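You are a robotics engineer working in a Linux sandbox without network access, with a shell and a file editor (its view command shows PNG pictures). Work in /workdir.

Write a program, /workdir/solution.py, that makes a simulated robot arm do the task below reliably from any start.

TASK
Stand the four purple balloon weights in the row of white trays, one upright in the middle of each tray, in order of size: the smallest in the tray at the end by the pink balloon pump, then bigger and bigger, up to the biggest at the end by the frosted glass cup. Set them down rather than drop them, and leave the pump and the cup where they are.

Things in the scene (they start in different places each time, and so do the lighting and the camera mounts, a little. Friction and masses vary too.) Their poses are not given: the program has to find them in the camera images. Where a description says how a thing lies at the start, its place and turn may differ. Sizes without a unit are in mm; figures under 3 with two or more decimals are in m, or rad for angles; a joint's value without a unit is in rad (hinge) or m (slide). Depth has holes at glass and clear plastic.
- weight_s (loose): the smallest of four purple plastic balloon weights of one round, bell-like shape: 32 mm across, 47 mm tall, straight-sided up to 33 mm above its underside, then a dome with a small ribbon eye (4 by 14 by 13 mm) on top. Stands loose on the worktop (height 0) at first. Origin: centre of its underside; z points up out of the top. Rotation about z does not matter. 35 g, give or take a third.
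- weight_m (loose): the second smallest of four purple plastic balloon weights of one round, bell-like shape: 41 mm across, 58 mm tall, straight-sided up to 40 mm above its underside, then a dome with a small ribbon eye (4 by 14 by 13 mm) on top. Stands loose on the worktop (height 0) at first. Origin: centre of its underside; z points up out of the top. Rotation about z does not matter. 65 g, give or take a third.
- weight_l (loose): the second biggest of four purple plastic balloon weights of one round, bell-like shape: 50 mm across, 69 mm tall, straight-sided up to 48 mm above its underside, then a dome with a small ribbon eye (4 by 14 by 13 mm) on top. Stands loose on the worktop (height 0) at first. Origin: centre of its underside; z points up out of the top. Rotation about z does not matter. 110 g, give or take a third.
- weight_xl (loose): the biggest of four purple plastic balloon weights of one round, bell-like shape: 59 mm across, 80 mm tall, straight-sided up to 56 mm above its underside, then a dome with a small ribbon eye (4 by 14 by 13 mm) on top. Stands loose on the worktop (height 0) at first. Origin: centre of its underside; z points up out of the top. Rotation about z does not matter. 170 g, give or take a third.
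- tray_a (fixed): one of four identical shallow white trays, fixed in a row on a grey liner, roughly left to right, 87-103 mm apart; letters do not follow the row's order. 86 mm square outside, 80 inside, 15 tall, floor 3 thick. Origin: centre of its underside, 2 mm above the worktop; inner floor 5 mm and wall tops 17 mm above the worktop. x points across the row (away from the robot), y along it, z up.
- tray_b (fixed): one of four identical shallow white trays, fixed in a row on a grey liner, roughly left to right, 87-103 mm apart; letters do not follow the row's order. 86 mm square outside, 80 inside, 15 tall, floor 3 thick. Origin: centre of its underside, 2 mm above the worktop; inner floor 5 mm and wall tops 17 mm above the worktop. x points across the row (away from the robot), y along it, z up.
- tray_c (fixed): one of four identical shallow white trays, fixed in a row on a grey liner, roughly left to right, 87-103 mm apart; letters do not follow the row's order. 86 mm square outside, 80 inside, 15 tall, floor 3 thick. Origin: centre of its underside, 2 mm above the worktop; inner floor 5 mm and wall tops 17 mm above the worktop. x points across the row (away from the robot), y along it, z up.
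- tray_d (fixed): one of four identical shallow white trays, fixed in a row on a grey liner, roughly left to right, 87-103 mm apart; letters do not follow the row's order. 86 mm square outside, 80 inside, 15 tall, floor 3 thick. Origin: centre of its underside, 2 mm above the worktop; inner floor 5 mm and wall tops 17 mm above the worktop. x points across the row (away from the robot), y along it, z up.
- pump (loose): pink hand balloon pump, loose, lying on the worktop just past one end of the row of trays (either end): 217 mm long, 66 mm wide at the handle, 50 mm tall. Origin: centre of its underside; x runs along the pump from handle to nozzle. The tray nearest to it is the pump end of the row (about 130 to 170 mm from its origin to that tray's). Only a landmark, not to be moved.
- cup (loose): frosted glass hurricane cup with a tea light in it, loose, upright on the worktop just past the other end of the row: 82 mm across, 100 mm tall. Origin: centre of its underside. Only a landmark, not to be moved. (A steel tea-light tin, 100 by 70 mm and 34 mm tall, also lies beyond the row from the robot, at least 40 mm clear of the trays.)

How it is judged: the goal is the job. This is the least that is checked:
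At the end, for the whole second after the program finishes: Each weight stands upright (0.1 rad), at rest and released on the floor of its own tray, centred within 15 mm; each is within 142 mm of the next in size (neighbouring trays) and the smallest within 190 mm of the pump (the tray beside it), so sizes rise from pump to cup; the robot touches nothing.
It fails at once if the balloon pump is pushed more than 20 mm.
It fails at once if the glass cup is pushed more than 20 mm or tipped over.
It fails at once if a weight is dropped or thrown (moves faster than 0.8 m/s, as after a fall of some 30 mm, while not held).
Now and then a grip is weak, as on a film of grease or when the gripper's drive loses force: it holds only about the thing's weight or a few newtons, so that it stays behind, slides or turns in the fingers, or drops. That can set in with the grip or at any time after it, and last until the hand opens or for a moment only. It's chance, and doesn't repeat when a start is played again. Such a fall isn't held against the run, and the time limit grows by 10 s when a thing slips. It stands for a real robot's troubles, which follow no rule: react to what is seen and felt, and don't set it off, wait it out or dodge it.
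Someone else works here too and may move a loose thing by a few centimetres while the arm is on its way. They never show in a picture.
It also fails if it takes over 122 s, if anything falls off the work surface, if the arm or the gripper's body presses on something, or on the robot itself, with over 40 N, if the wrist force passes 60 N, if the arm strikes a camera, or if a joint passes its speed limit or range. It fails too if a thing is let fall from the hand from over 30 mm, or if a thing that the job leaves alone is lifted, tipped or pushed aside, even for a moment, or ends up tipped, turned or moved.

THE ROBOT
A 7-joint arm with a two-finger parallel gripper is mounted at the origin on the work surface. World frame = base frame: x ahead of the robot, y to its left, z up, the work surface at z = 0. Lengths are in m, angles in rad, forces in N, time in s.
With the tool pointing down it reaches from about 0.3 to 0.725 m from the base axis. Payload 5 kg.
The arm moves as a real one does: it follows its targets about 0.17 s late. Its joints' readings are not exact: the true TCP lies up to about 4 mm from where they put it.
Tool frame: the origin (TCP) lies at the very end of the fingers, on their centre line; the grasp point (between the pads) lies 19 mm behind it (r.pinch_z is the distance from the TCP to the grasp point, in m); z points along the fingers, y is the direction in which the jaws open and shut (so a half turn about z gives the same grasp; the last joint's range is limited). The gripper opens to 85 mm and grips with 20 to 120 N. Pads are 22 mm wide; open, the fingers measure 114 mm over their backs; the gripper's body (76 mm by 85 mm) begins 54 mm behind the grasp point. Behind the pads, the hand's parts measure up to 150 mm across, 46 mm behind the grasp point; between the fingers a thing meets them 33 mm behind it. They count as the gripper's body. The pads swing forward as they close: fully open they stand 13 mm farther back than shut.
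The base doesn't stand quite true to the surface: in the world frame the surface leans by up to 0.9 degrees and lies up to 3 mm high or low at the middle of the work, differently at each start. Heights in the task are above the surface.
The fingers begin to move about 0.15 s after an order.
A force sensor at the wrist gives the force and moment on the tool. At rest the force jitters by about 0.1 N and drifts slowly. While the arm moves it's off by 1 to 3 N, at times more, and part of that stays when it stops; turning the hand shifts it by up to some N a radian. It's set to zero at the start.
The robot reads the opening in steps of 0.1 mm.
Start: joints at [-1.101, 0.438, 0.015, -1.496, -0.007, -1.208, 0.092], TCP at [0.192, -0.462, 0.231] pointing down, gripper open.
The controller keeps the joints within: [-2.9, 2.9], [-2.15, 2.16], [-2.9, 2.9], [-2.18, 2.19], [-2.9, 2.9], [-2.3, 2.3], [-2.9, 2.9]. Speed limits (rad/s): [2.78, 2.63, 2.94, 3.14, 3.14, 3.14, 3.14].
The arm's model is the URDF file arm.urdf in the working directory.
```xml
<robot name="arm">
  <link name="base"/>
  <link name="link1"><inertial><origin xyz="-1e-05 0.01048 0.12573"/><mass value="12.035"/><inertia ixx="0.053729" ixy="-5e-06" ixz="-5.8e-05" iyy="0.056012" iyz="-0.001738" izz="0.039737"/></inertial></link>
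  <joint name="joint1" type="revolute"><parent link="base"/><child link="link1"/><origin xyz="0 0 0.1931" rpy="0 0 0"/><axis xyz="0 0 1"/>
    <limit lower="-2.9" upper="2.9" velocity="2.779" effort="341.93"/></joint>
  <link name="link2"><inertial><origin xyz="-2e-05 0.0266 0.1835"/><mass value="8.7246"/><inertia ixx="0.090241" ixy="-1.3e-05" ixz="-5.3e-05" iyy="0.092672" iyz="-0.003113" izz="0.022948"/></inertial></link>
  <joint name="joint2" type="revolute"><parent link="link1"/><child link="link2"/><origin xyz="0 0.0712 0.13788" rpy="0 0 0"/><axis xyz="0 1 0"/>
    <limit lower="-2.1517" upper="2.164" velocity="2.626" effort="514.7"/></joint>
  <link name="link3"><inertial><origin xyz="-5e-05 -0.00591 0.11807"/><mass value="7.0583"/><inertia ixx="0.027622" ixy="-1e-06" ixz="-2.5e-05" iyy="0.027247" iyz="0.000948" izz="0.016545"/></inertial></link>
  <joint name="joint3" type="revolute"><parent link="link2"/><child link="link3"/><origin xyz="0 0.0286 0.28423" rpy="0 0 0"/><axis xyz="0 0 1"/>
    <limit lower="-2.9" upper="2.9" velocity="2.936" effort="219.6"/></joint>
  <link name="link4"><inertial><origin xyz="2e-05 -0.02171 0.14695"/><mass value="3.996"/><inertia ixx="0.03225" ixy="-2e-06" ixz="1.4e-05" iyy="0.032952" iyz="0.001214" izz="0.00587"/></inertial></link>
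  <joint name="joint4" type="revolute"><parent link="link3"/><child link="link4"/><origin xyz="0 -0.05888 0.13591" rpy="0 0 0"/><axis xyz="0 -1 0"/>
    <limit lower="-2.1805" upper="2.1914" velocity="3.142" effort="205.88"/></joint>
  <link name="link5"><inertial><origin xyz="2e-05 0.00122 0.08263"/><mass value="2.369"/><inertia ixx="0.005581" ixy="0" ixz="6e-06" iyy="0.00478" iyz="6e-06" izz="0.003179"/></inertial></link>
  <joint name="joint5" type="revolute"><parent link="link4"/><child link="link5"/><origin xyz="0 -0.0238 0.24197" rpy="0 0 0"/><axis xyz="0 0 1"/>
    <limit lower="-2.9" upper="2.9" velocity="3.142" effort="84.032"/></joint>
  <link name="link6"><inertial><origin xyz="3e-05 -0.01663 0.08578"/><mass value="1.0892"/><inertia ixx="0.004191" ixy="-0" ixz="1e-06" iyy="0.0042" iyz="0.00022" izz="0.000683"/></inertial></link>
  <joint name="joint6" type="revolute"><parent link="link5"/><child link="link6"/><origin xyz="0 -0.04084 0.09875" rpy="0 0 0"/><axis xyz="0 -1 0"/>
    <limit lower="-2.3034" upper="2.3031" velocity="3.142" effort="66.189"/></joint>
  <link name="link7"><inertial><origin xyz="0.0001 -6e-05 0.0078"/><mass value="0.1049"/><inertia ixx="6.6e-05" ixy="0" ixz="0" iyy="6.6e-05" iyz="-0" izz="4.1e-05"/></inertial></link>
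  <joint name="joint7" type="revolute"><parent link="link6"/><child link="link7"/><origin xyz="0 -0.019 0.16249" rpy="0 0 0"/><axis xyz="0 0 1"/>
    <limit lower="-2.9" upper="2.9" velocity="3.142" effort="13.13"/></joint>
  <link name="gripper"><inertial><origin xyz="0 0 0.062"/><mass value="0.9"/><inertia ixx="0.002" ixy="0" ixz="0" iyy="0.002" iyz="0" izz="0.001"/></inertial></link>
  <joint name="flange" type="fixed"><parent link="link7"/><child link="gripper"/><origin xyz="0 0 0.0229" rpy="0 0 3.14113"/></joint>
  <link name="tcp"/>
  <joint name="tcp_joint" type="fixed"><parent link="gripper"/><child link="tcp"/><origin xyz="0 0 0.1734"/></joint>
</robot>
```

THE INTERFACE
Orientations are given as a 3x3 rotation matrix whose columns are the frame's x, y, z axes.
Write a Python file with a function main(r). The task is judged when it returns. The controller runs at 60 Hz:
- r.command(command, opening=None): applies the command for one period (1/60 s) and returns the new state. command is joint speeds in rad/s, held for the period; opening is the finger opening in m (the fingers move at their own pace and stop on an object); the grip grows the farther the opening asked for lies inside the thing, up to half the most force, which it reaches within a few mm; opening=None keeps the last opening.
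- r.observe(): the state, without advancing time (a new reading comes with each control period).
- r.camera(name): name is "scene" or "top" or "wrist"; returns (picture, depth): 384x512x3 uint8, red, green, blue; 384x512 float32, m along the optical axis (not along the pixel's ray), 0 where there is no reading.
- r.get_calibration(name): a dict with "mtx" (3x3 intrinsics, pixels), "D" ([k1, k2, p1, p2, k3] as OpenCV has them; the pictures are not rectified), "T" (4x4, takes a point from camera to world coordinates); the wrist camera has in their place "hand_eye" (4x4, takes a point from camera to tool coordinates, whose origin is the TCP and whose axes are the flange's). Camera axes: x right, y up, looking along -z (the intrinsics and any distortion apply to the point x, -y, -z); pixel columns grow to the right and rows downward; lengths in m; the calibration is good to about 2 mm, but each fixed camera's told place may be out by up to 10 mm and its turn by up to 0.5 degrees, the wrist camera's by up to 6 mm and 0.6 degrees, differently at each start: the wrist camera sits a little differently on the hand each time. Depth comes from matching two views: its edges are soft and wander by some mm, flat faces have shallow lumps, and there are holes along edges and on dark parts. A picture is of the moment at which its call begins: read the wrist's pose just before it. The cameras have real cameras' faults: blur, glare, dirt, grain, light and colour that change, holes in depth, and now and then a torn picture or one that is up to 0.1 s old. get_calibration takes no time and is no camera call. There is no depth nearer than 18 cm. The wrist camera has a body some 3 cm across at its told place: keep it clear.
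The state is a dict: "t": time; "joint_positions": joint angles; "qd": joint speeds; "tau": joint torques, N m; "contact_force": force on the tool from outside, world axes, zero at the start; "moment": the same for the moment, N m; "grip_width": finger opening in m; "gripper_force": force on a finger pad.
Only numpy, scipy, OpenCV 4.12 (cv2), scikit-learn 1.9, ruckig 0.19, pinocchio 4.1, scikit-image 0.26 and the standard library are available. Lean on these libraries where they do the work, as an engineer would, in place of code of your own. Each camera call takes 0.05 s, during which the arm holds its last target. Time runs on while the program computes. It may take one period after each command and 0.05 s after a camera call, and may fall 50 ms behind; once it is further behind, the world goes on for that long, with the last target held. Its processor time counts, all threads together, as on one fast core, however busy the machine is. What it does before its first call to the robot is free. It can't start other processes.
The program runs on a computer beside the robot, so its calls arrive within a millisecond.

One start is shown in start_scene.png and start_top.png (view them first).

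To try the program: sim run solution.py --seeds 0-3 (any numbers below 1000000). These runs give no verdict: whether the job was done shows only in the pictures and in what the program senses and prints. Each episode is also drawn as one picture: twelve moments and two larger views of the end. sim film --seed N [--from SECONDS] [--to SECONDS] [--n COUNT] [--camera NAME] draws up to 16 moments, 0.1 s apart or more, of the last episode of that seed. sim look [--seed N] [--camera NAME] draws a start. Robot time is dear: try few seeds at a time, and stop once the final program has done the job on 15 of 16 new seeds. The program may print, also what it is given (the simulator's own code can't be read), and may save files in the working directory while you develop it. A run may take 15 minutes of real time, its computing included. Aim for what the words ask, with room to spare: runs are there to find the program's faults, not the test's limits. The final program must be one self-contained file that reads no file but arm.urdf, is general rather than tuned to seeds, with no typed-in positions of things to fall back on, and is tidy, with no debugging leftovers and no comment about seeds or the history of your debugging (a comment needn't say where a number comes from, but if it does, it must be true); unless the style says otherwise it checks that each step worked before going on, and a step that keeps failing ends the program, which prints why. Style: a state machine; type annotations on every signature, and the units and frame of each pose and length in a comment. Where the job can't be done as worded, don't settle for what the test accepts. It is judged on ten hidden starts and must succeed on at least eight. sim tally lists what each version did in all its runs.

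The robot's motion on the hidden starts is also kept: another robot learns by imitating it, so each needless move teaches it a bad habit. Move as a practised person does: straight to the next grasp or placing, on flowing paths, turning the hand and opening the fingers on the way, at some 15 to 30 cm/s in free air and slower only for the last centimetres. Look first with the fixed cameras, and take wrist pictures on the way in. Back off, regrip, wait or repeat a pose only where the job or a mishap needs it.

View /workdir/start_scene.png

View /workdir/start_top.png

```bash
cd /workdir; ls -la; sim --help; sim run --help; nproc; python3 --version
```

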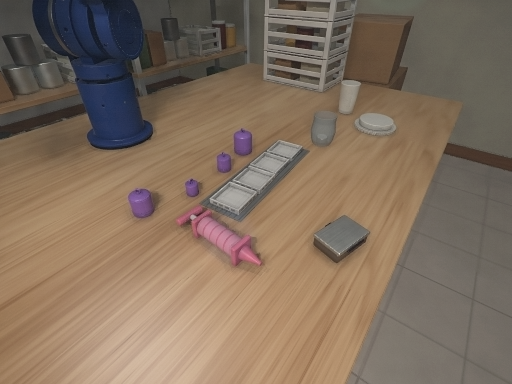

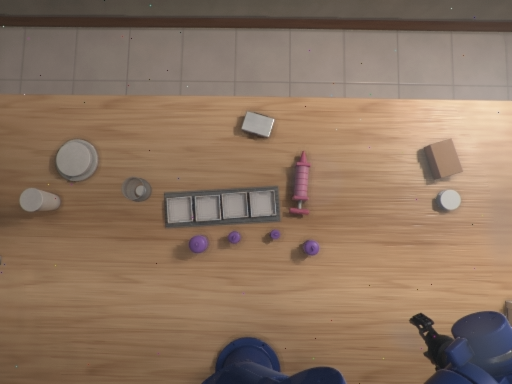

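```text
total 464
drwxr-xr-x  3 agent agent   4096 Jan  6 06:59 .
drwxr-xr-x 23 root  root    4096 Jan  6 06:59 ..
-rw-r--r--  1 agent agent   3484 Jan  1  1970 arm.urdf
drwxr-xr-x  2 agent agent   4096 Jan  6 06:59 pics
-rw-r--r--  1 agent agent 256947 Jan  1  1970 start_scene.png
-rw-r--r--  1 agent agent 197643 Jan  1  1970 start_top.png
usage: sim [-h] {run,look,film,tally} ...

positional arguments:
  {run,look,film,tally}

options:
  -h, --help            show this help message and exit
usage: sim run [-h] [--seeds SEEDS] [--film] program

positional arguments:
  program

options:
  -h, --help     show this help message and exit
  --seeds SEEDS
  --film
4
Python 3.13.15
```

```bash
cd /workdir; mkdir -p dev data; sim look --help; sim film --help; cat > dev/probe.py <<'E'
import numpy as np, pickle, time
def main(r):
    d={}
    for n in ['scene','top','wrist']:
        d[n]=[r.camera(n) for _ in range(3)]
        d[n+'_cal']=r.get_calibration(n)
    d['s']=r.observe()
    print(d['s'], r.pinch_z, [a for a in dir(r) if not a.startswith('_')])
    for n in ['scene','top','wrist']: print(n,d[n+'_cal'])
    pickle.dump(d,open('/workdir/data/probe_%d.pkl'%int(time.time()*1000),'wb'))
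E
sim run dev/probe.py --seeds 0-5; ls data pics
```

```text
usage: sim look [-h] [--seed SEED] [--camera CAMERA]

options:
  -h, --help       show this help message and exit
  --seed SEED
  --camera CAMERA
usage: sim film [-h] [--seed SEED] [--from START] [--to STOP] [--n N]
                [--camera CAMERA]

options:
  -h, --help       show this help message and exit
  --seed SEED
  --from START
  --to STOP
  --n N
  --camera CAMERA
seed 0: ran (1.75 s)
  peaks (forces smoothed over 0.04 s; joint_speed as a share of its limit): {'wrist_N': 0.03, 'joint_speed': 0.0}
  printed:
    {'t': 0.45, 'joint_positions': array([-1.10069451,  0.43813394,  0.01508298, -1.49681354, -0.00671466,
           -1.20800034,  0.09169941]), 'qd': array([ 1.34748690e-03,  3.85324126e-04, -1.23222176e-04,  3.52644287e-04,
           -1.71688778e-04,  2.43226994e-04, -9.84225702e-05]), 'tau': array([ -0.28431016, -52.04173215,  -3.50964317,  29.37707472,
            -1.09733862,  -0.09173052,  -0.08677595]), 'contact_force': array([ 0.05048044, -0.00134655,  0.04152791]), 'moment': array([-0.0056917 ,  0.00047892, -0.00387841]), 'gripper_force': 0.0, 'grip_width': 0.08544600000000001} 0.0187 ['PlanningError', 'camera', 'command', 'get_calibration', 'observe', 'pinch_z']
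    scene {'mtx': array([[278.93333333,   0.        , 255.76666667],
           [  0.        , 278.93333333, 191.76666667],
           [  0.        ,   0.        ,   1.        ]]), 'D': array([0., 0., 0., 0., 0.]), 'T': array([[ 0.82222909, -0.36201138,  0.43918912,  0.90101538],
           [ 0.56913084,  0.5156014 , -0.64050392, -0.45656281],
           [ 0.00542318,  0.77659703,  0.62997431,  0.46952074],
           [ 0.        ,  0.        ,  0.        ,  1.        ]])}
    top {'mtx': array([[347.288,   0.   , 252.364],
           [  0.   , 346.856, 193.084],
           [  0.   ,   0.   ,   1.   ]]), 'D': array([-0.05518,  0.06231, -0.00017,  0.00153, -0.02112]), 'T': array([[-0.01018069,  0.99328365, -0.11525603,  0.48159289],
           [-0.999926  , -0.01088024, -0.00544203, -0.03452183],
           [-0.0066595 ,  0.1151921 ,  0.99332091,  1.17416586],
           [ 0.        ,  0.        ,  0.        ,  1.        ]])}
    wrist {'mtx': array([[313.336,   0.   , 255.58 ],
           [  0.   , 312.96 , 191.188],
           [  0.   ,   0.   ,   1.   ]]), 'D': array([-5.400e-02,  6.182e-02,  2.000e-05,  6.900e-04, -2.049e-02]), 'hand_eye': array([[ 1.15866710e-03,  9.50723718e-01,  3.10037206e-01,
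             8.03998667e-02],
           [ 9.99999093e-01, -8.88582624e-04, -1.01236068e-03,
             2.64604145e-03],
           [-6.86981635e-04,  3.10038097e-01, -9.50723885e-01,
            -1.41780688e-01],
           [ 0.00000000e+00,  0.00000000e+00,  0.00000000e+00,
             1.00000000e+00]])}
seed 1: ran (1.75 s)
  peaks (forces smoothed over 0.04 s; joint_speed as a share of its limit): {'wrist_N': 0.05, 'joint_speed': 0.0}
  printed:
    {'t': 0.45, 'joint_positions': array([-1.10070973,  0.43813606,  0.01507663, -1.49681132, -0.00672009,
           -1.20799609,  0.09169991]), 'qd': array([ 0.00011251,  0.00066672,  0.00039507,  0.0003197 ,  0.00010973,
            0.00057645, -0.00049968]), 'tau': array([ 5.07626339e-01, -5.21531635e+01, -3.11578235e+00,  1.88019008e+01,
           -1.03770303e+00, -3.50607352e-02, -4.00296314e-02]), 'contact_force': array([0.00290372, 0.01298576, 0.15030044]), 'moment': array([ 0.00090717,  0.00161961, -0.00489203]), 'gripper_force': 0.0, 'grip_width': 0.08544600000000001} 0.0187 ['PlanningError', 'camera', 'command', 'get_calibration', 'observe', 'pinch_z']
    scene {'mtx': array([[278.93333333,   0.        , 255.76666667],
           [  0.        , 278.93333333, 191.76666667],
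           [  0.        ,   0.        ,   1.        ]]), 'D': array([0., 0., 0., 0., 0.]), 'T': array([[ 0.83317554, -0.3200752 ,  0.45096605,  0.91070201],
           [ 0.55300523,  0.48507778, -0.67741033, -0.47252378],
           [-0.00193137,  0.81378831,  0.58115821,  0.42483414],
           [ 0.        ,  0.        ,  0.        ,  1.        ]])}
    top {'mtx': array([[347.288,   0.   , 252.364],
           [  0.   , 346.856, 193.084],
           [  0.   ,   0.   ,   1.   ]]), 'D': array([-0.05518,  0.06231, -0.00017,  0.00153, -0.02112]), 'T': array([[-0.01997059,  0.99342325, -0.11274492,  0.47362438],
           [-0.99978911, -0.02038287, -0.00250505, -0.01165721],
           [-0.00478664,  0.11267111,  0.99362081,  1.19102788],
           [ 0.        ,  0.        ,  0.        ,  1.        ]])}
    wrist {'mtx': array([[313.336,   0.   , 255.58 ],
           [  0.   , 312.96 , 191.188],
           [  0.   ,   0.   ,   1.   ]]), 'D': array([-5.400e-02,  6.182e-02,  2.000e-05,  6.900e-04, -2.049e-02]), 'hand_eye': array([[ 1.15866710e-03,  9.50723718e-01,  3.10037206e-01,
             8.04003114e-02],
           [ 9.99999093e-01, -8.88582624e-04, -1.01236068e-03,
             2.64151615e-03],
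           [-6.86981635e-04,  3.10038097e-01, -9.50723885e-01,
            -1.41780332e-01],
           [ 0.00000000e+00,  0.00000000e+00,  0.00000000e+00,
             1.00000000e+00]])}
seed 2: ran (1.75 s)
  peaks (forces smoothed over 0.04 s; joint_speed as a share of its limit): {'wrist_N': 0.03, 'joint_speed': 0.0}
  printed:
    {'t': 0.45, 'joint_positions': array([-1.10068987,  0.43813455,  0.01508316, -1.49681398, -0.00671347,
           -1.20799852,  0.09170133]), 'qd': array([ 3.05026392e-04, -2.01575666e-04,  5.51360380e-05,  6.96670683e-04,
           -9.40560279e-05, -2.06774012e-04,  7.96327376e-05]), 'tau': array([-5.98491548e-01, -5.19829740e+01, -3.53473247e+00,  2.93910262e+01,
           -1.13612312e+00, -7.19225954e-02,  3.71080882e-02]), 'contact_force': array([ 0.02751833,  0.04670367, -0.03615322]), 'moment': array([0.00496296, 0.00323146, 0.00379407]), 'gripper_force': 0.0, 'grip_width': 0.08544600000000001} 0.0187 ['PlanningError', 'camera', 'command', 'get_calibration', 'observe', 'pinch_z']
    scene {'mtx': array([[278.93333333,   0.        , 255.76666667],
           [  0.        , 278.93333333, 191.76666667],
           [  0.        ,   0.        ,   1.        ]]), 'D': array([0., 0., 0., 0., 0.]), 'T': array([[ 0.81241344, -0.36150206,  0.45749389,  0.91772281],
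           [ 0.58300548,  0.51631331, -0.62731585, -0.4479327 ],
           [-0.00943422,  0.77636127,  0.63021755,  0.44814566],
           [ 0.        ,  0.        ,  0.        ,  1.        ]])}
    top {'mtx': array([[347.288,   0.   , 252.364],
           [  0.   , 346.856, 193.084],
           [  0.   ,   0.   ,   1.   ]]), 'D': array([-0.05518,  0.06231, -0.00017,  0.00153, -0.02112]), 'T': array([[ 0.01382576,  0.99208443, -0.12480918,  0.47060886],
           [-0.99978905,  0.01561217,  0.01334636, -0.01006941],
           [ 0.01518926,  0.12459833,  0.992091  ,  1.19841834],
           [ 0.        ,  0.        ,  0.        ,  1.        ]])}
    wrist {'mtx': array([[313.336,   0.   , 255.58 ],
           [  0.   , 312.96 , 191.188],
           [  0.   ,   0.   ,   1.   ]]), 'D': array([-5.400e-02,  6.182e-02,  2.000e-05,  6.900e-04, -2.049e-02]), 'hand_eye': array([[ 1.15866710e-03,  9.50723718e-01,  3.10037206e-01,
             8.03990987e-02],
           [ 9.99999093e-01, -8.88582624e-04, -1.01236068e-03,
             2.62830308e-03],
           [-6.86981635e-04,  3.10038097e-01, -9.50723885e-01,
            -1.41776252e-01],
           [ 0.00000000e+00,  0.00000000e+00,  0.00000000e+00,
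             1.00000000e+00]])}
seed 3: ran (1.75 s)
  peaks (forces smoothed over 0.04 s; joint_speed as a share of its limit): {'wrist_N': 0.03, 'joint_speed': 0.0}
  printed:
    {'t': 0.45, 'joint_positions': array([-1.10068705,  0.43814245,  0.01509186, -1.49680988, -0.00671308,
           -1.20799609,  0.09169883]), 'qd': array([-0.00059461,  0.0002688 , -0.00028681, -0.00036821,  0.00037974,
            0.00078553, -0.00017239]), 'tau': array([-6.93694083e-01, -5.26839411e+01, -3.79469964e+00,  2.91747761e+01,
           -1.17766779e+00, -5.23832388e-02, -2.12158072e-02]), 'contact_force': array([-0.0657534 ,  0.02491427, -0.02853906]), 'moment': array([0.00644411, 0.0005744 , 0.00073074]), 'gripper_force': 0.0, 'grip_width': 0.08544600000000001} 0.0187 ['PlanningError', 'camera', 'command', 'get_calibration', 'observe', 'pinch_z']
    scene {'mtx': array([[278.93333333,   0.        , 255.76666667],
           [  0.        , 278.93333333, 191.76666667],
           [  0.        ,   0.        ,   1.        ]]), 'D': array([0., 0., 0., 0., 0.]), 'T': array([[ 0.81473927, -0.37507722,  0.44217305,  0.91268649],
           [ 0.57974113,  0.51379561, -0.63238777, -0.45974343],
           [ 0.01000768,  0.77157705,  0.63605715,  0.45433198],
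           [ 0.        ,  0.        ,  0.        ,  1.        ]])}
    top {'mtx': array([[347.288,   0.   , 252.364],
           [  0.   , 346.856, 193.084],
           [  0.   ,   0.   ,   1.   ]]), 'D': array([-0.05518,  0.06231, -0.00017,  0.00153, -0.02112]), 'T': array([[ 0.02360362,  0.99418765, -0.10504184,  0.46851384],
           [-0.99967404,  0.02244916, -0.01215943, -0.0193117 ],
           [-0.00973066,  0.1052946 ,  0.99439346,  1.19505618],
           [ 0.        ,  0.        ,  0.        ,  1.        ]])}
    wrist {'mtx': array([[313.336,   0.   , 255.58 ],
           [  0.   , 312.96 , 191.188],
           [  0.   ,   0.   ,   1.   ]]), 'D': array([-5.400e-02,  6.182e-02,  2.000e-05,  6.900e-04, -2.049e-02]), 'hand_eye': array([[ 1.15866710e-03,  9.50723718e-01,  3.10037206e-01,
             8.04009432e-02],
           [ 9.99999093e-01, -8.88582624e-04, -1.01236068e-03,
             2.64043906e-03],
           [-6.86981635e-04,  3.10038097e-01, -9.50723885e-01,
            -1.41780920e-01],
           [ 0.00000000e+00,  0.00000000e+00,  0.00000000e+00,
             1.00000000e+00]])}
seed 4: ran (1.75 s)
  peaks (forces smoothed over 0.04 s; joint_speed as a share of its limit): {'wrist_N': 0.07, 'joint_speed': 0.0}
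  printed:
    {'t': 0.45, 'joint_positions': array([-1.10070824,  0.43813823,  0.01507788, -1.49681244, -0.0067181 ,
           -1.20800111,  0.09170091]), 'qd': array([-3.78004227e-04, -9.63316947e-05, -1.12391703e-04,  8.17507878e-05,
            3.92831987e-04, -1.29942273e-04, -2.33119385e-05]), 'tau': array([ 4.89473086e-01, -5.23841102e+01, -3.26845718e+00,  2.93169838e+01,
           -1.04149220e+00, -1.26483707e-02,  3.71188705e-02]), 'contact_force': array([0.05753453, 0.05656214, 0.13890403]), 'moment': array([ 0.00162626, -0.00573094,  0.00501076]), 'gripper_force': 0.0, 'grip_width': 0.08544600000000001} 0.0187 ['PlanningError', 'camera', 'command', 'get_calibration', 'observe', 'pinch_z']
    scene {'mtx': array([[278.93333333,   0.        , 255.76666667],
           [  0.        , 278.93333333, 191.76666667],
           [  0.        ,   0.        ,   1.        ]]), 'D': array([0., 0., 0., 0., 0.]), 'T': array([[ 0.80193586, -0.34652467,  0.48664106,  0.92062642],
           [ 0.59705565,  0.49294053, -0.6328777 , -0.43270078],
           [-0.02057737,  0.79807912,  0.6022012 ,  0.45832107],
           [ 0.        ,  0.        ,  0.        ,  1.        ]])}
    top {'mtx': array([[347.288,   0.   , 252.364],
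           [  0.   , 346.856, 193.084],
           [  0.   ,   0.   ,   1.   ]]), 'D': array([-0.05518,  0.06231, -0.00017,  0.00153, -0.02112]), 'T': array([[ 0.00919391,  0.9928846 , -0.11872506,  0.47123206],
           [-0.99988143,  0.00766144, -0.01335769, -0.023161  ],
           [-0.01235304,  0.1188338 ,  0.99283731,  1.19531647],
           [ 0.        ,  0.        ,  0.        ,  1.        ]])}
    wrist {'mtx': array([[313.336,   0.   , 255.58 ],
           [  0.   , 312.96 , 191.188],
           [  0.   ,   0.   ,   1.   ]]), 'D': array([-5.400e-02,  6.182e-02,  2.000e-05,  6.900e-04, -2.049e-02]), 'hand_eye': array([[ 1.15866710e-03,  9.50723718e-01,  3.10037206e-01,
             8.04002114e-02],
           [ 9.99999093e-01, -8.88582624e-04, -1.01236068e-03,
             2.64416761e-03],
           [-6.86981635e-04,  3.10038097e-01, -9.50723885e-01,
            -1.41780742e-01],
           [ 0.00000000e+00,  0.00000000e+00,  0.00000000e+00,
             1.00000000e+00]])}
seed 5: ran (1.75 s)
  peaks (forces smoothed over 0.04 s; joint_speed as a share of its limit): {'wrist_N': 0.02, 'joint_speed': 0.0}
  printed:
    {'t': 0.45, 'joint_positions': array([-1.10069293,  0.43813133,  0.01508472, -1.49681354, -0.00671476,
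           -1.20800244,  0.09170002]), 'qd': array([-0.0008011 ,  0.00070616,  0.0006572 ,  0.00021837,  0.00095462,
           -0.0002938 ,  0.00012435]), 'tau': array([-4.44637583e-01, -7.85480997e+01, -3.49307528e+00,  2.95007372e+01,
           -1.11336037e+00,  3.84624195e-02, -1.57592477e-02]), 'contact_force': array([-0.07510357,  0.00466655, -0.00342284]), 'moment': array([ 0.00586159, -0.00532575,  0.00653513]), 'gripper_force': 0.0, 'grip_width': 0.08544600000000001} 0.0187 ['PlanningError', 'camera', 'command', 'get_calibration', 'observe', 'pinch_z']
    scene {'mtx': array([[278.93333333,   0.        , 255.76666667],
           [  0.        , 278.93333333, 191.76666667],
           [  0.        ,   0.        ,   1.        ]]), 'D': array([0., 0., 0., 0., 0.]), 'T': array([[ 0.83014849, -0.35188123,  0.43247322,  0.90925152],
           [ 0.55716677,  0.49511076, -0.66665623, -0.46811959],
           [ 0.02046167,  0.79438337,  0.60707197,  0.44804711],
           [ 0.        ,  0.        ,  0.        ,  1.        ]])}
    top {'mtx': array([[347.288,   0.   , 252.364],
           [  0.   , 346.856, 193.084],
           [  0.   ,   0.   ,   1.   ]]), 'D': array([-0.05518,  0.06231, -0.00017,  0.00153, -0.02112]), 'T': array([[-0.01883583,  0.99358787, -0.11148252,  0.47119192],
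           [-0.99981344, -0.01824105,  0.00635283, -0.01730176],
           [ 0.00427853,  0.11158139,  0.99374609,  1.17919637],
           [ 0.        ,  0.        ,  0.        ,  1.        ]])}
    wrist {'mtx': array([[313.336,   0.   , 255.58 ],
           [  0.   , 312.96 , 191.188],
           [  0.   ,   0.   ,   1.   ]]), 'D': array([-5.400e-02,  6.182e-02,  2.000e-05,  6.900e-04, -2.049e-02]), 'hand_eye': array([[ 1.15866710e-03,  9.50723718e-01,  3.10037206e-01,
             8.03990976e-02],
           [ 9.99999093e-01, -8.88582624e-04, -1.01236068e-03,
             2.63090128e-03],
           [-6.86981635e-04,  3.10038097e-01, -9.50723885e-01,
            -1.41776733e-01],
           [ 0.00000000e+00,  0.00000000e+00,  0.00000000e+00,
             1.00000000e+00]])}
6 run
data:
probe_1799218820068.pkl
probe_1799218820281.pkl
probe_1799218820646.pkl
probe_1799218820735.pkl
probe_1799218841293.pkl
probe_1799218841996.pkl

pics:
```

```bash
cd /workdir; cat > dev/v.py <<'E'
import pickle,glob,cv2,numpy as np
fs=sorted(glob.glob('data/probe*'))
A=[];B=[]
for f in fs:
    d=pickle.load(open(f,'rb'))
    im,dp=d['top'][0]
    A.append(cv2.resize(im[100:300,90:410,::-1],None,fx=2.4,fy=2.4,interpolation=cv2.INTER_CUBIC))
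cv2.imwrite('pics/tops.png',np.vstack([np.hstack(A[i:i+2]) for i in (0,2,4)]))
d=pickle.load(open(fs[0],'rb'))
rows=[]
for n in ['top','scene','wrist']:
    im,dp=d[n][0];c=d[n+'_cal']
    v,u=np.mgrid[:384,:512]
    p=cv2.undistortPoints(np.stack([u,v],-1).reshape(-1,1,2).astype(float),c['mtx'],c['D']).reshape(384,512,2)
    P=np.stack([p[...,0]*dp,-p[...,1]*dp,-dp],-1)
    z=(P@c['T'][:3,:3].T+c['T'][:3,3])[...,2] if n!='wrist' else dp/4-0.03
    h=cv2.applyColorMap(np.clip((z+0.02)/0.12*255,0,255).astype('uint8'),cv2.COLORMAP_TURBO);h[dp==0]=0
    rows.append(np.hstack([im[...,::-1],h]))
cv2.imwrite('pics/d.png',cv2.resize(np.vstack(rows),None,fx=1.4,fy=1.4))
E
python3 dev/v.py
```

View /workdir/pics/tops.png

View /workdir/pics/d.png

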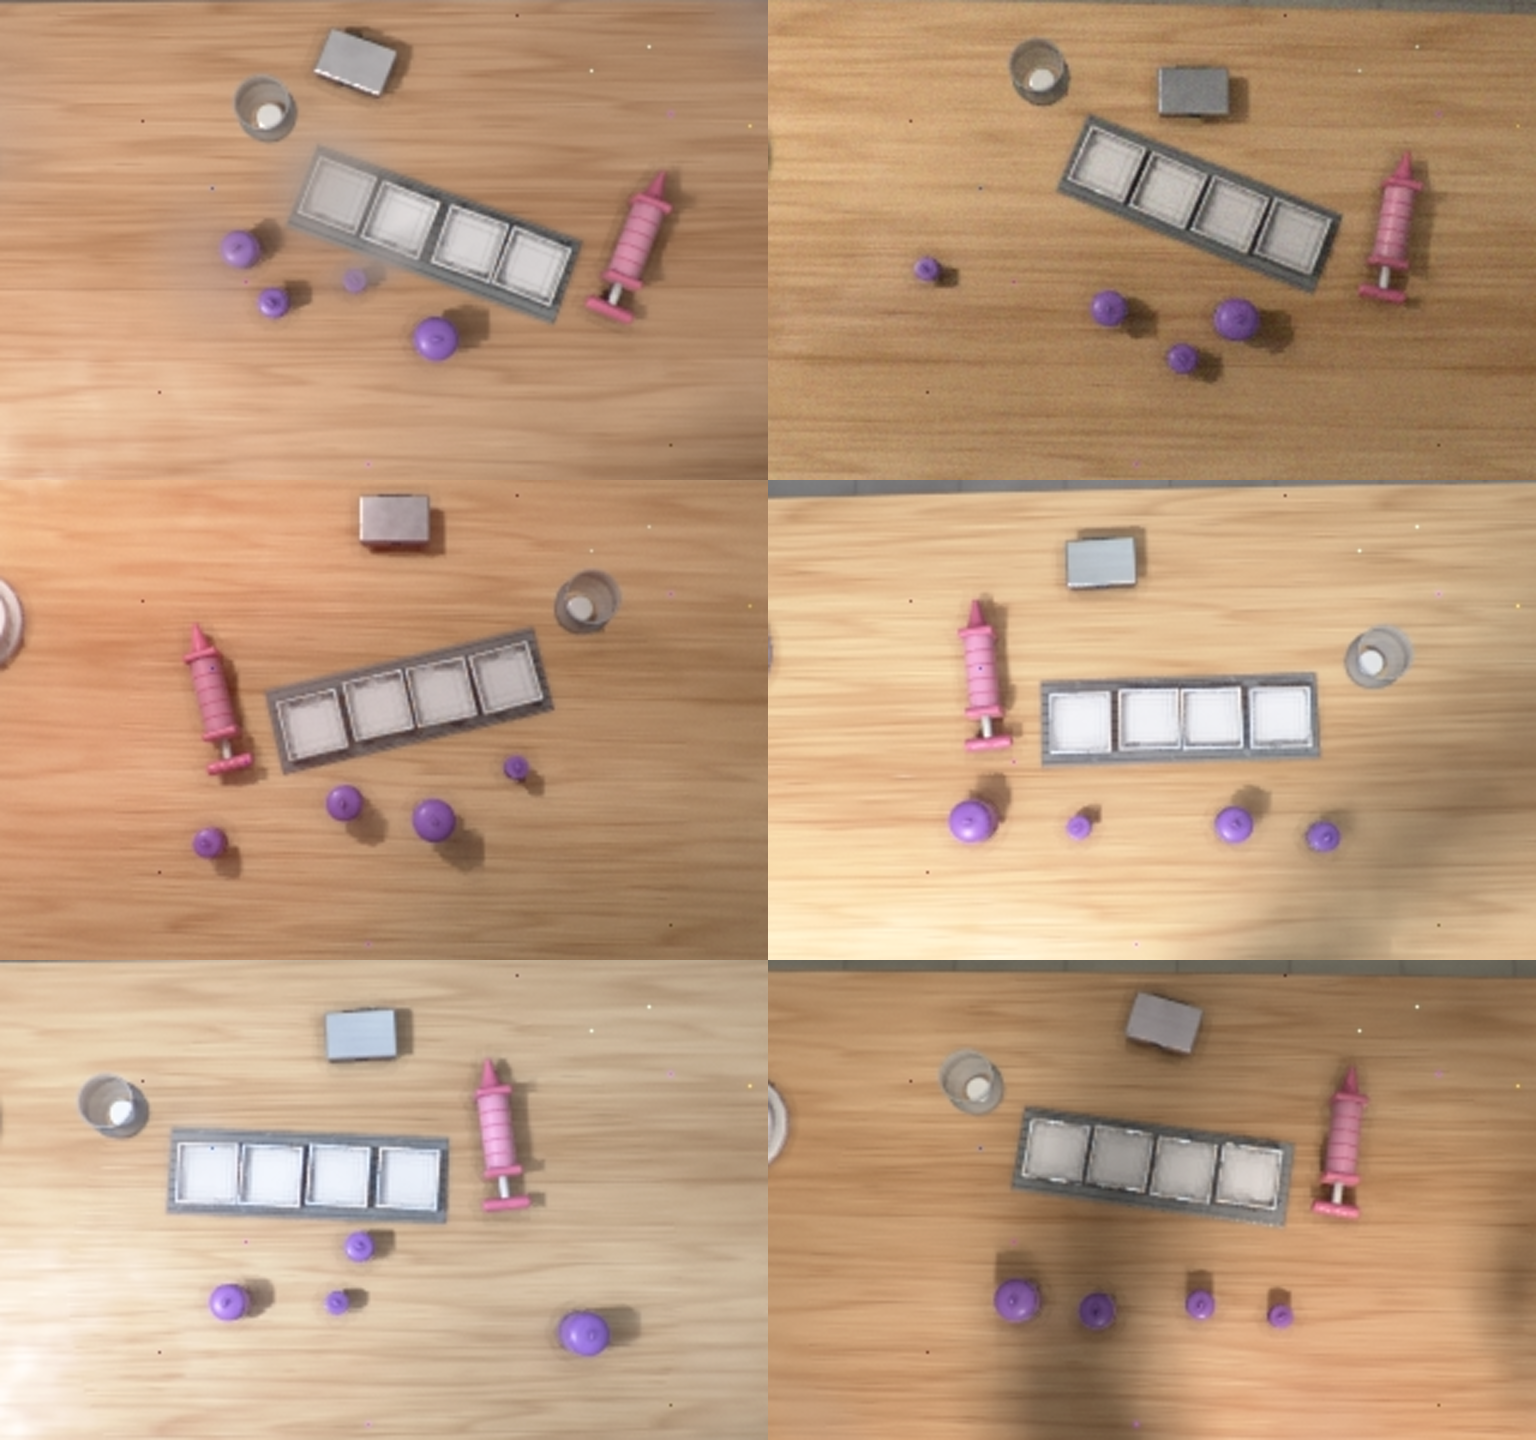

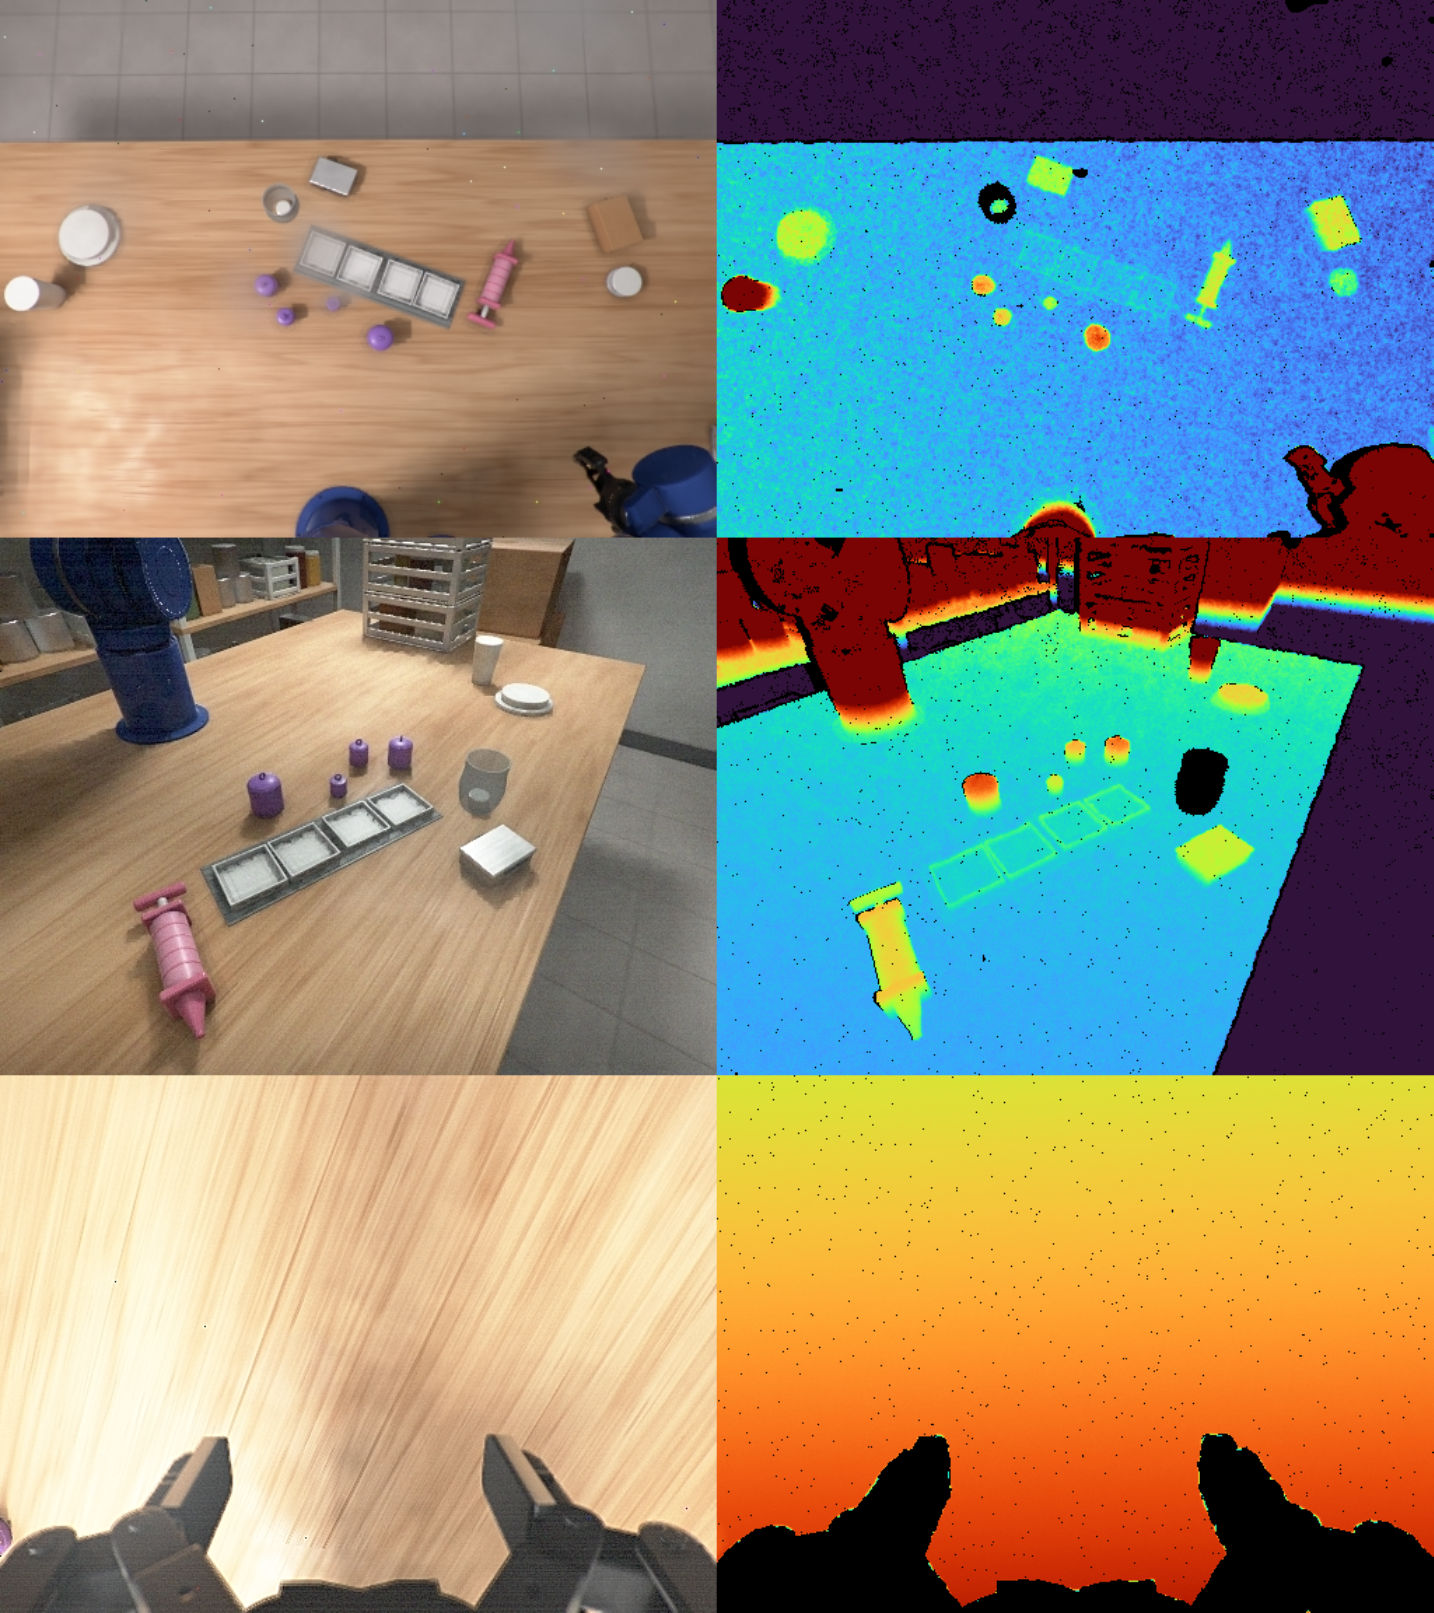

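```bash
cd /workdir; cat > dev/v2.py <<'E'
import pickle,glob,cv2,numpy as np, pinocchio as pin
np.set_printoptions(precision=4,suppress=True,linewidth=150)
m=pin.buildModelFromUrdf('arm.urdf');D=m.createData();f=m.getFrameId('tcp')
fs=sorted(glob.glob('data/probe*'))
A=[]
for fn in fs:
    d=pickle.load(open(fn,'rb'))
    pin.framesForwardKinematics(m,D,d['s']['joint_positions']);T=D.oMf[f].homogeneous
    im,dp=d['wrist'][0]
    a=im[230:,90:420,::-1].copy();b=a.copy();b[dp[230:,90:420]==0]//=3;b[dp[230:,90:420]==0,2]+=90
    A.append(cv2.resize(np.hstack([a,b]),None,fx=2,fy=2,interpolation=cv2.INTER_NEAREST))
    for n in ['top','scene','wrist']:
      for k in range(2):
        im,dp=d[n][k];c=d[n+'_cal']
        v,u=np.mgrid[:384,:512]
        p=cv2.undistortPoints(np.stack([u,v],-1).reshape(-1,1,2).astype(float),c['mtx'],c['D']).reshape(384,512,2)
        P=np.stack([p[...,0]*dp,-p[...,1]*dp,-dp],-1)
        C=c['T'] if n!='wrist' else T@c['hand_eye']
        W=(P@C[:3,:3].T+C[:3,3])[dp>0]
        W=W[(abs(W[:,2])<.04)&(W[:,0]<.8)&(abs(W[:,1])<(.45 if n!='wrist' else 1))]
        X=np.c_[W[:,0]-.45,W[:,1],np.ones(len(W))];ok=np.ones(len(W),bool)
        for t in (.015,.008,.005,.005):
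            co=np.linalg.lstsq(X[ok],W[ok,2],rcond=None)[0];e=W[:,2]-X@co;ok=abs(e)<t
        print(n,co*1000,e[ok].std()*1000)
print(T)
cv2.imwrite('pics/f.png',np.vstack(A))
E
python3 dev/v2.py
```

View /workdir/pics/f.png

```text
top [-1.3265  9.7253  6.5799] 2.573528768963078
top [-1.3222  9.6642  6.6742] 2.577369859854837
scene [-6.0902 14.4945 14.6232] 1.5581320462864097
scene [-6.1137 14.4776 14.6278] 1.5473495944715263
wrist [ 9.5609  9.7464 10.6364] 0.7879138245942012
wrist [ 9.5585  9.7179 10.6213] 0.7865411266258939
top [ 7.5507 11.4007  3.3482] 2.5987304229336132
top [ 7.463  11.2409  3.4672] 2.6050894247335252
scene [ 3.6707 19.0129 -2.12  ] 1.5566981082091582
scene [ 3.661  18.8902 -2.0968] 1.558208876883004
wrist [ 0.9831  4.6109 -4.4534] 0.7964496153130246
wrist [ 0.9736  4.572  -4.4676] 0.7952650924069887
top [13.6357 -1.4747  3.581 ] 2.6064495251232738
top [13.725  -1.3942  3.5944] 2.604084221856452
scene [17.2042  1.9326 -9.8161] 1.474631935085614
scene [17.0266  1.9794 -9.7953] 1.4801470510082353
wrist [20.821   4.9675  1.9404] 0.7971260197177106
wrist [20.8591  4.9438  1.94  ] 0.795836660755141
top [-14.2221   7.0284   0.7915] 2.6028091906374935
top [-14.5366   7.0676   0.7762] 2.6152458122374074
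scene [-10.6528   4.0689  -0.4357] 1.4513090447542083
scene [-10.728    4.0777  -0.4255] 1.4622612861847797
wrist [-8.3678 -1.1331  6.3747] 0.7888196102351431
wrist [-8.3834 -1.1402  6.3679] 0.789855228132858
top [-0.2511 13.8675 -3.8015] 2.5815588672836824
top [-0.344  13.748  -3.8403] 2.5893016968526794
scene [-3.6142  9.9628  0.2398] 1.4387559707999757
scene [-3.7357 10.0315  0.2973] 1.4455418084071274
wrist [ 1.7864  8.4786 -2.0515] 0.8082320141150127
wrist [ 1.7449  8.4888 -2.0568] 0.8104893798135725
top [-10.9691  -2.5642   0.7539] 2.6168005458428776
top [-11.0263  -2.6473   0.5835] 2.611339039219482
scene [-12.9425  -1.2795   9.5191] 1.4780477460009127
scene [-12.9391  -1.3335   9.5007] 1.4919024378128036
wrist [-5.0734 -2.5859  2.28  ] 0.7933429085261079
wrist [-5.0905 -2.6039  2.2597] 0.790649599146785
[[ 0.3847 -0.923  -0.0005  0.1922]
 [-0.923  -0.3847  0.0012 -0.4612]
 [-0.0013  0.     -1.      0.2308]
 [ 0.      0.      0.      1.    ]]
```

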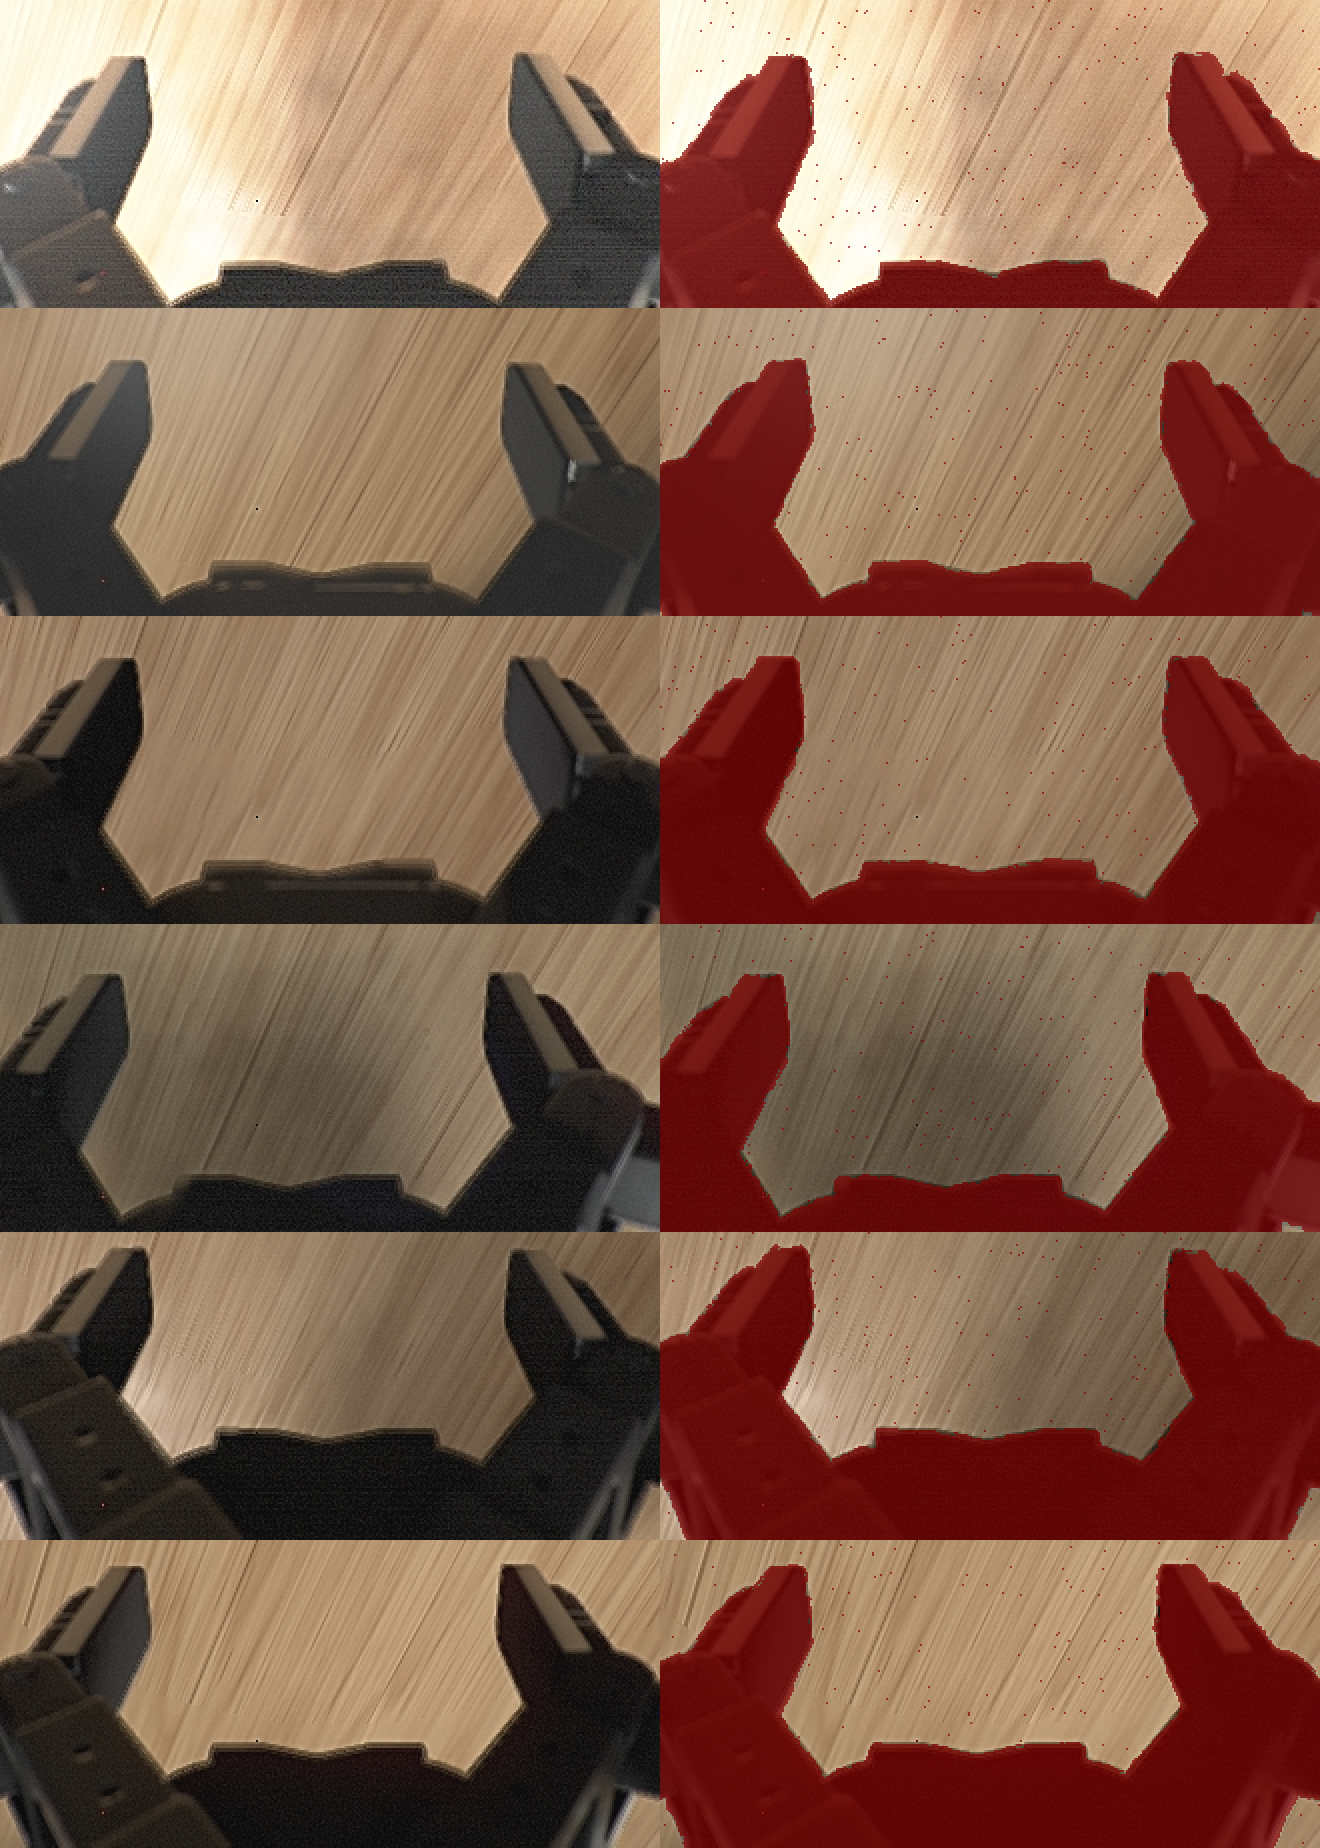

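```bash
cd /workdir; cat > dev/exp.py <<'E'
import numpy as np, pickle, time, cv2, pinocchio as pin
m=pin.buildModelFromUrdf('/workdir/arm.urdf');D=m.createData();F=m.getFrameId('tcp')
def fk(q):
    pin.framesForwardKinematics(m,D,q);return D.oMf[F].homogeneous.copy()
def Rz(a): return np.array([[np.cos(a),np.sin(a),0],[np.sin(a),-np.cos(a),0],[0,0,-1.]])
def cloud(im,dp,c,C):
    v,u=np.mgrid[:384:2,:512:2];dp=dp[::2,::2];im=im[::2,::2].astype(float)+8
    p=cv2.undistortPoints(np.stack([u,v],-1).reshape(-1,1,2).astype(float),c['mtx'],c['D']).reshape(192,256,2)
    W=np.stack([p[...,0]*dp,-p[...,1]*dp,-dp],-1)@C[:3,:3].T+C[:3,3]
    pu=(im[...,2]>1.3*im[...,1])&(im[...,0]>1.1*im[...,1])&(im[...,2]>.9*im[...,0])&(dp>0)
    return W,pu
def main(r):
    log=[];pics=[];cal={n:r.get_calibration(n) for n in ['top','scene','wrist']}
    S={'q':r.observe()['joint_positions'].copy()};T=fk(S['q']);S['p']=T[:3,3];S['a']=np.arctan2(T[1,0],T[0,0])
    def cam(n,tag):
        s=r.observe();im,dp=r.camera(n);pics.append(dict(n=n,tag=tag,s=s,im=im,dp=dp,T=fk(s['joint_positions'])));return im,dp,pics[-1]['T']
    def step(p,a,o=None,tag=''):
        q=S['q'].copy()
        for _ in range(2):
            T=fk(q);e=np.r_[p-T[:3,3],pin.log3(Rz(a)@T[:3,:3].T)]
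            J=pin.computeFrameJacobian(m,D,q,F,pin.LOCAL_WORLD_ALIGNED);J[:,2]=0
            q+=J.T@np.linalg.solve(J@J.T+1e-6*np.eye(6),e)
        s=r.command((q-S['q'])*60,o);S.update(q=q,p=p.copy(),a=a)
        log.append(dict(s,ref=p.copy(),qref=q,p=fk(s['joint_positions'])[:3,3],tag=tag,o=o));return s
    def move(p,a,T,o=None,tag='',shots=()):
        p0,a0=S['p'].copy(),S['a'];n=int(T*60)
        for i in range(1,n+1):
            u=i/n;u=u**3*(10-15*u+6*u*u);step(p0+(np.array(p)-p0)*u,a0+(a-a0)*u,o,tag)
            if i in [int(x*n) for x in shots]: cam('wrist',tag)
    def wait(T,o=None,tag=''):
        for _ in range(int(T*60)): s=step(S['p'],S['a'],o,tag)
        return s
    for n in ['top','scene','wrist']:
        for k in range(3): im,dp,_=cam(n,'start')
        if n=='top': W,pu=cloud(im,dp,cal[n],cal[n]['T'])
    n,l,st,_=cv2.connectedComponentsWithStats(pu.astype('uint8'))
    ws=[np.median(W[l==i],0) for i in 1+np.argsort(-st[1:,4])[:4]];print(ws)
    a=-np.pi/2
    for w in ws[::-1]:
        move([w[0],w[1],.14],a,2.,tag='to',shots=(.6,.8));wait(.4);im,dp,T=cam('wrist','hover')
    W,pu=cloud(im,dp,cal['wrist'],T@cal['wrist']['hand_eye'])
    P=W[pu];P=P[np.linalg.norm(P[:,:2]-w[:2],axis=1)<.05];top=np.percentile(P[:,2],97);c=P[P[:,2]>top-.015].mean(0);print(c,top)
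    move([c[0],c[1],.04],a,1.3,tag='down',shots=(.35,.5,.65));wait(.4);cam('wrist','at')
    for o in [.062,.058,.057,.056,.054,.051]:
        s=wait(.5,o,'close');print(o,s['grip_width'],s['gripper_force'],s['contact_force'])
    cam('wrist','held')
    move([c[0],c[1],.08],a,.7,tag='lift');wait(.4);cam('wrist','lifted')
    move([c[0],c[1],.048],a,.7,tag='lower');f0=wait(.3)['contact_force']
    for i in range(200):
        s=step(S['p']-[0,0,.012/60],a,tag='touch')
        if s['contact_force'][2]-f0[2]>3: break
    wait(.6,tag='after');wait(.6,.085,'open')
    move([c[0],c[1],.15],a,1.,tag='up',shots=(.6,.8))
    move([.53,0,.15],a,1.5,tag='row');wait(.4);cam('wrist','row');cam('top','end');cam('scene','end')
    pickle.dump((cal,log,pics),open('/workdir/data/exp_%d.pkl'%int(time.time()*1000),'wb'))
E
sim run dev/exp.py --seeds 6-7; ls data pics
```

```text
seed 6: stopped at 14.22 s: the force at the wrist passed 60 N (14.22 s)
  peaks (forces smoothed over 0.04 s; joint_speed as a share of its limit): {'wrist_N': 61.06, 'joint_speed': 0.39}
  printed:
    [array([0.36066473, 0.20764254, 0.06892462]), array([0.45634111, 0.14895902, 0.05789647]), array([ 0.45467986, -0.23074636,  0.04686913]), array([ 0.44066688, -0.13046596,  0.0392185 ])]
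    [0.3625444  0.21261314 0.07615392] 0.08525622610858045
    0.062 0.062040000000000005 0.268608435508213 [ 0.78024942 -0.26183196  0.75065097]
    0.058 0.058515000000000005 21.00974670611322 [-6.64755699 -0.86133297 30.35135663]
    0.057 0.057951 39.87637197598815 [-11.33356019  -1.57994737  55.93614968]
seed 7: ran (24.15 s)
  peaks (forces smoothed over 0.04 s; joint_speed as a share of its limit): {'wrist_N': 52.58, 'joint_speed': 0.47}
  printed:
    [array([0.54525221, 0.03810945, 0.06284802]), array([0.43469386, 0.10549953, 0.05182076]), array([ 0.40910377, -0.11307213,  0.03642064]), array([ 0.49776485, -0.03010076,  0.03009514])]
    [0.55150509 0.04008297 0.06925247] 0.0775227549024067
    0.062 0.062040000000000005 0.0 [-0.00360062 -0.11190876  0.04127268]
    0.058 0.05823300000000001 7.3466015013400465 [ 1.84398715  0.73236983 10.10011402]
    0.057 0.057669000000000005 29.16335907863811 [-2.77057103  2.01640062 30.74608219]
    0.056 0.057105 51.60639245477796 [-7.60213982  3.1812659  50.95799885]
    0.054 0.057105 52.66177508412511 [-7.89610907  3.24617311 51.84683522]
    0.051 0.057105 52.66231148925726 [-7.79113877  3.20478138 51.97308213]
seed 6 drawn, picture: /workdir/pics/film_8_6.png
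seed 7 drawn, picture: /workdir/pics/film_8_7.png
2 run
data:
exp_1799219138089.pkl
probe_1799218820068.pkl
probe_1799218820281.pkl
probe_1799218820646.pkl
probe_1799218820735.pkl
probe_1799218841293.pkl
probe_1799218841996.pkl

pics:
d.png
f.png
film_8_6.png
film_8_7.png
tops.png
```

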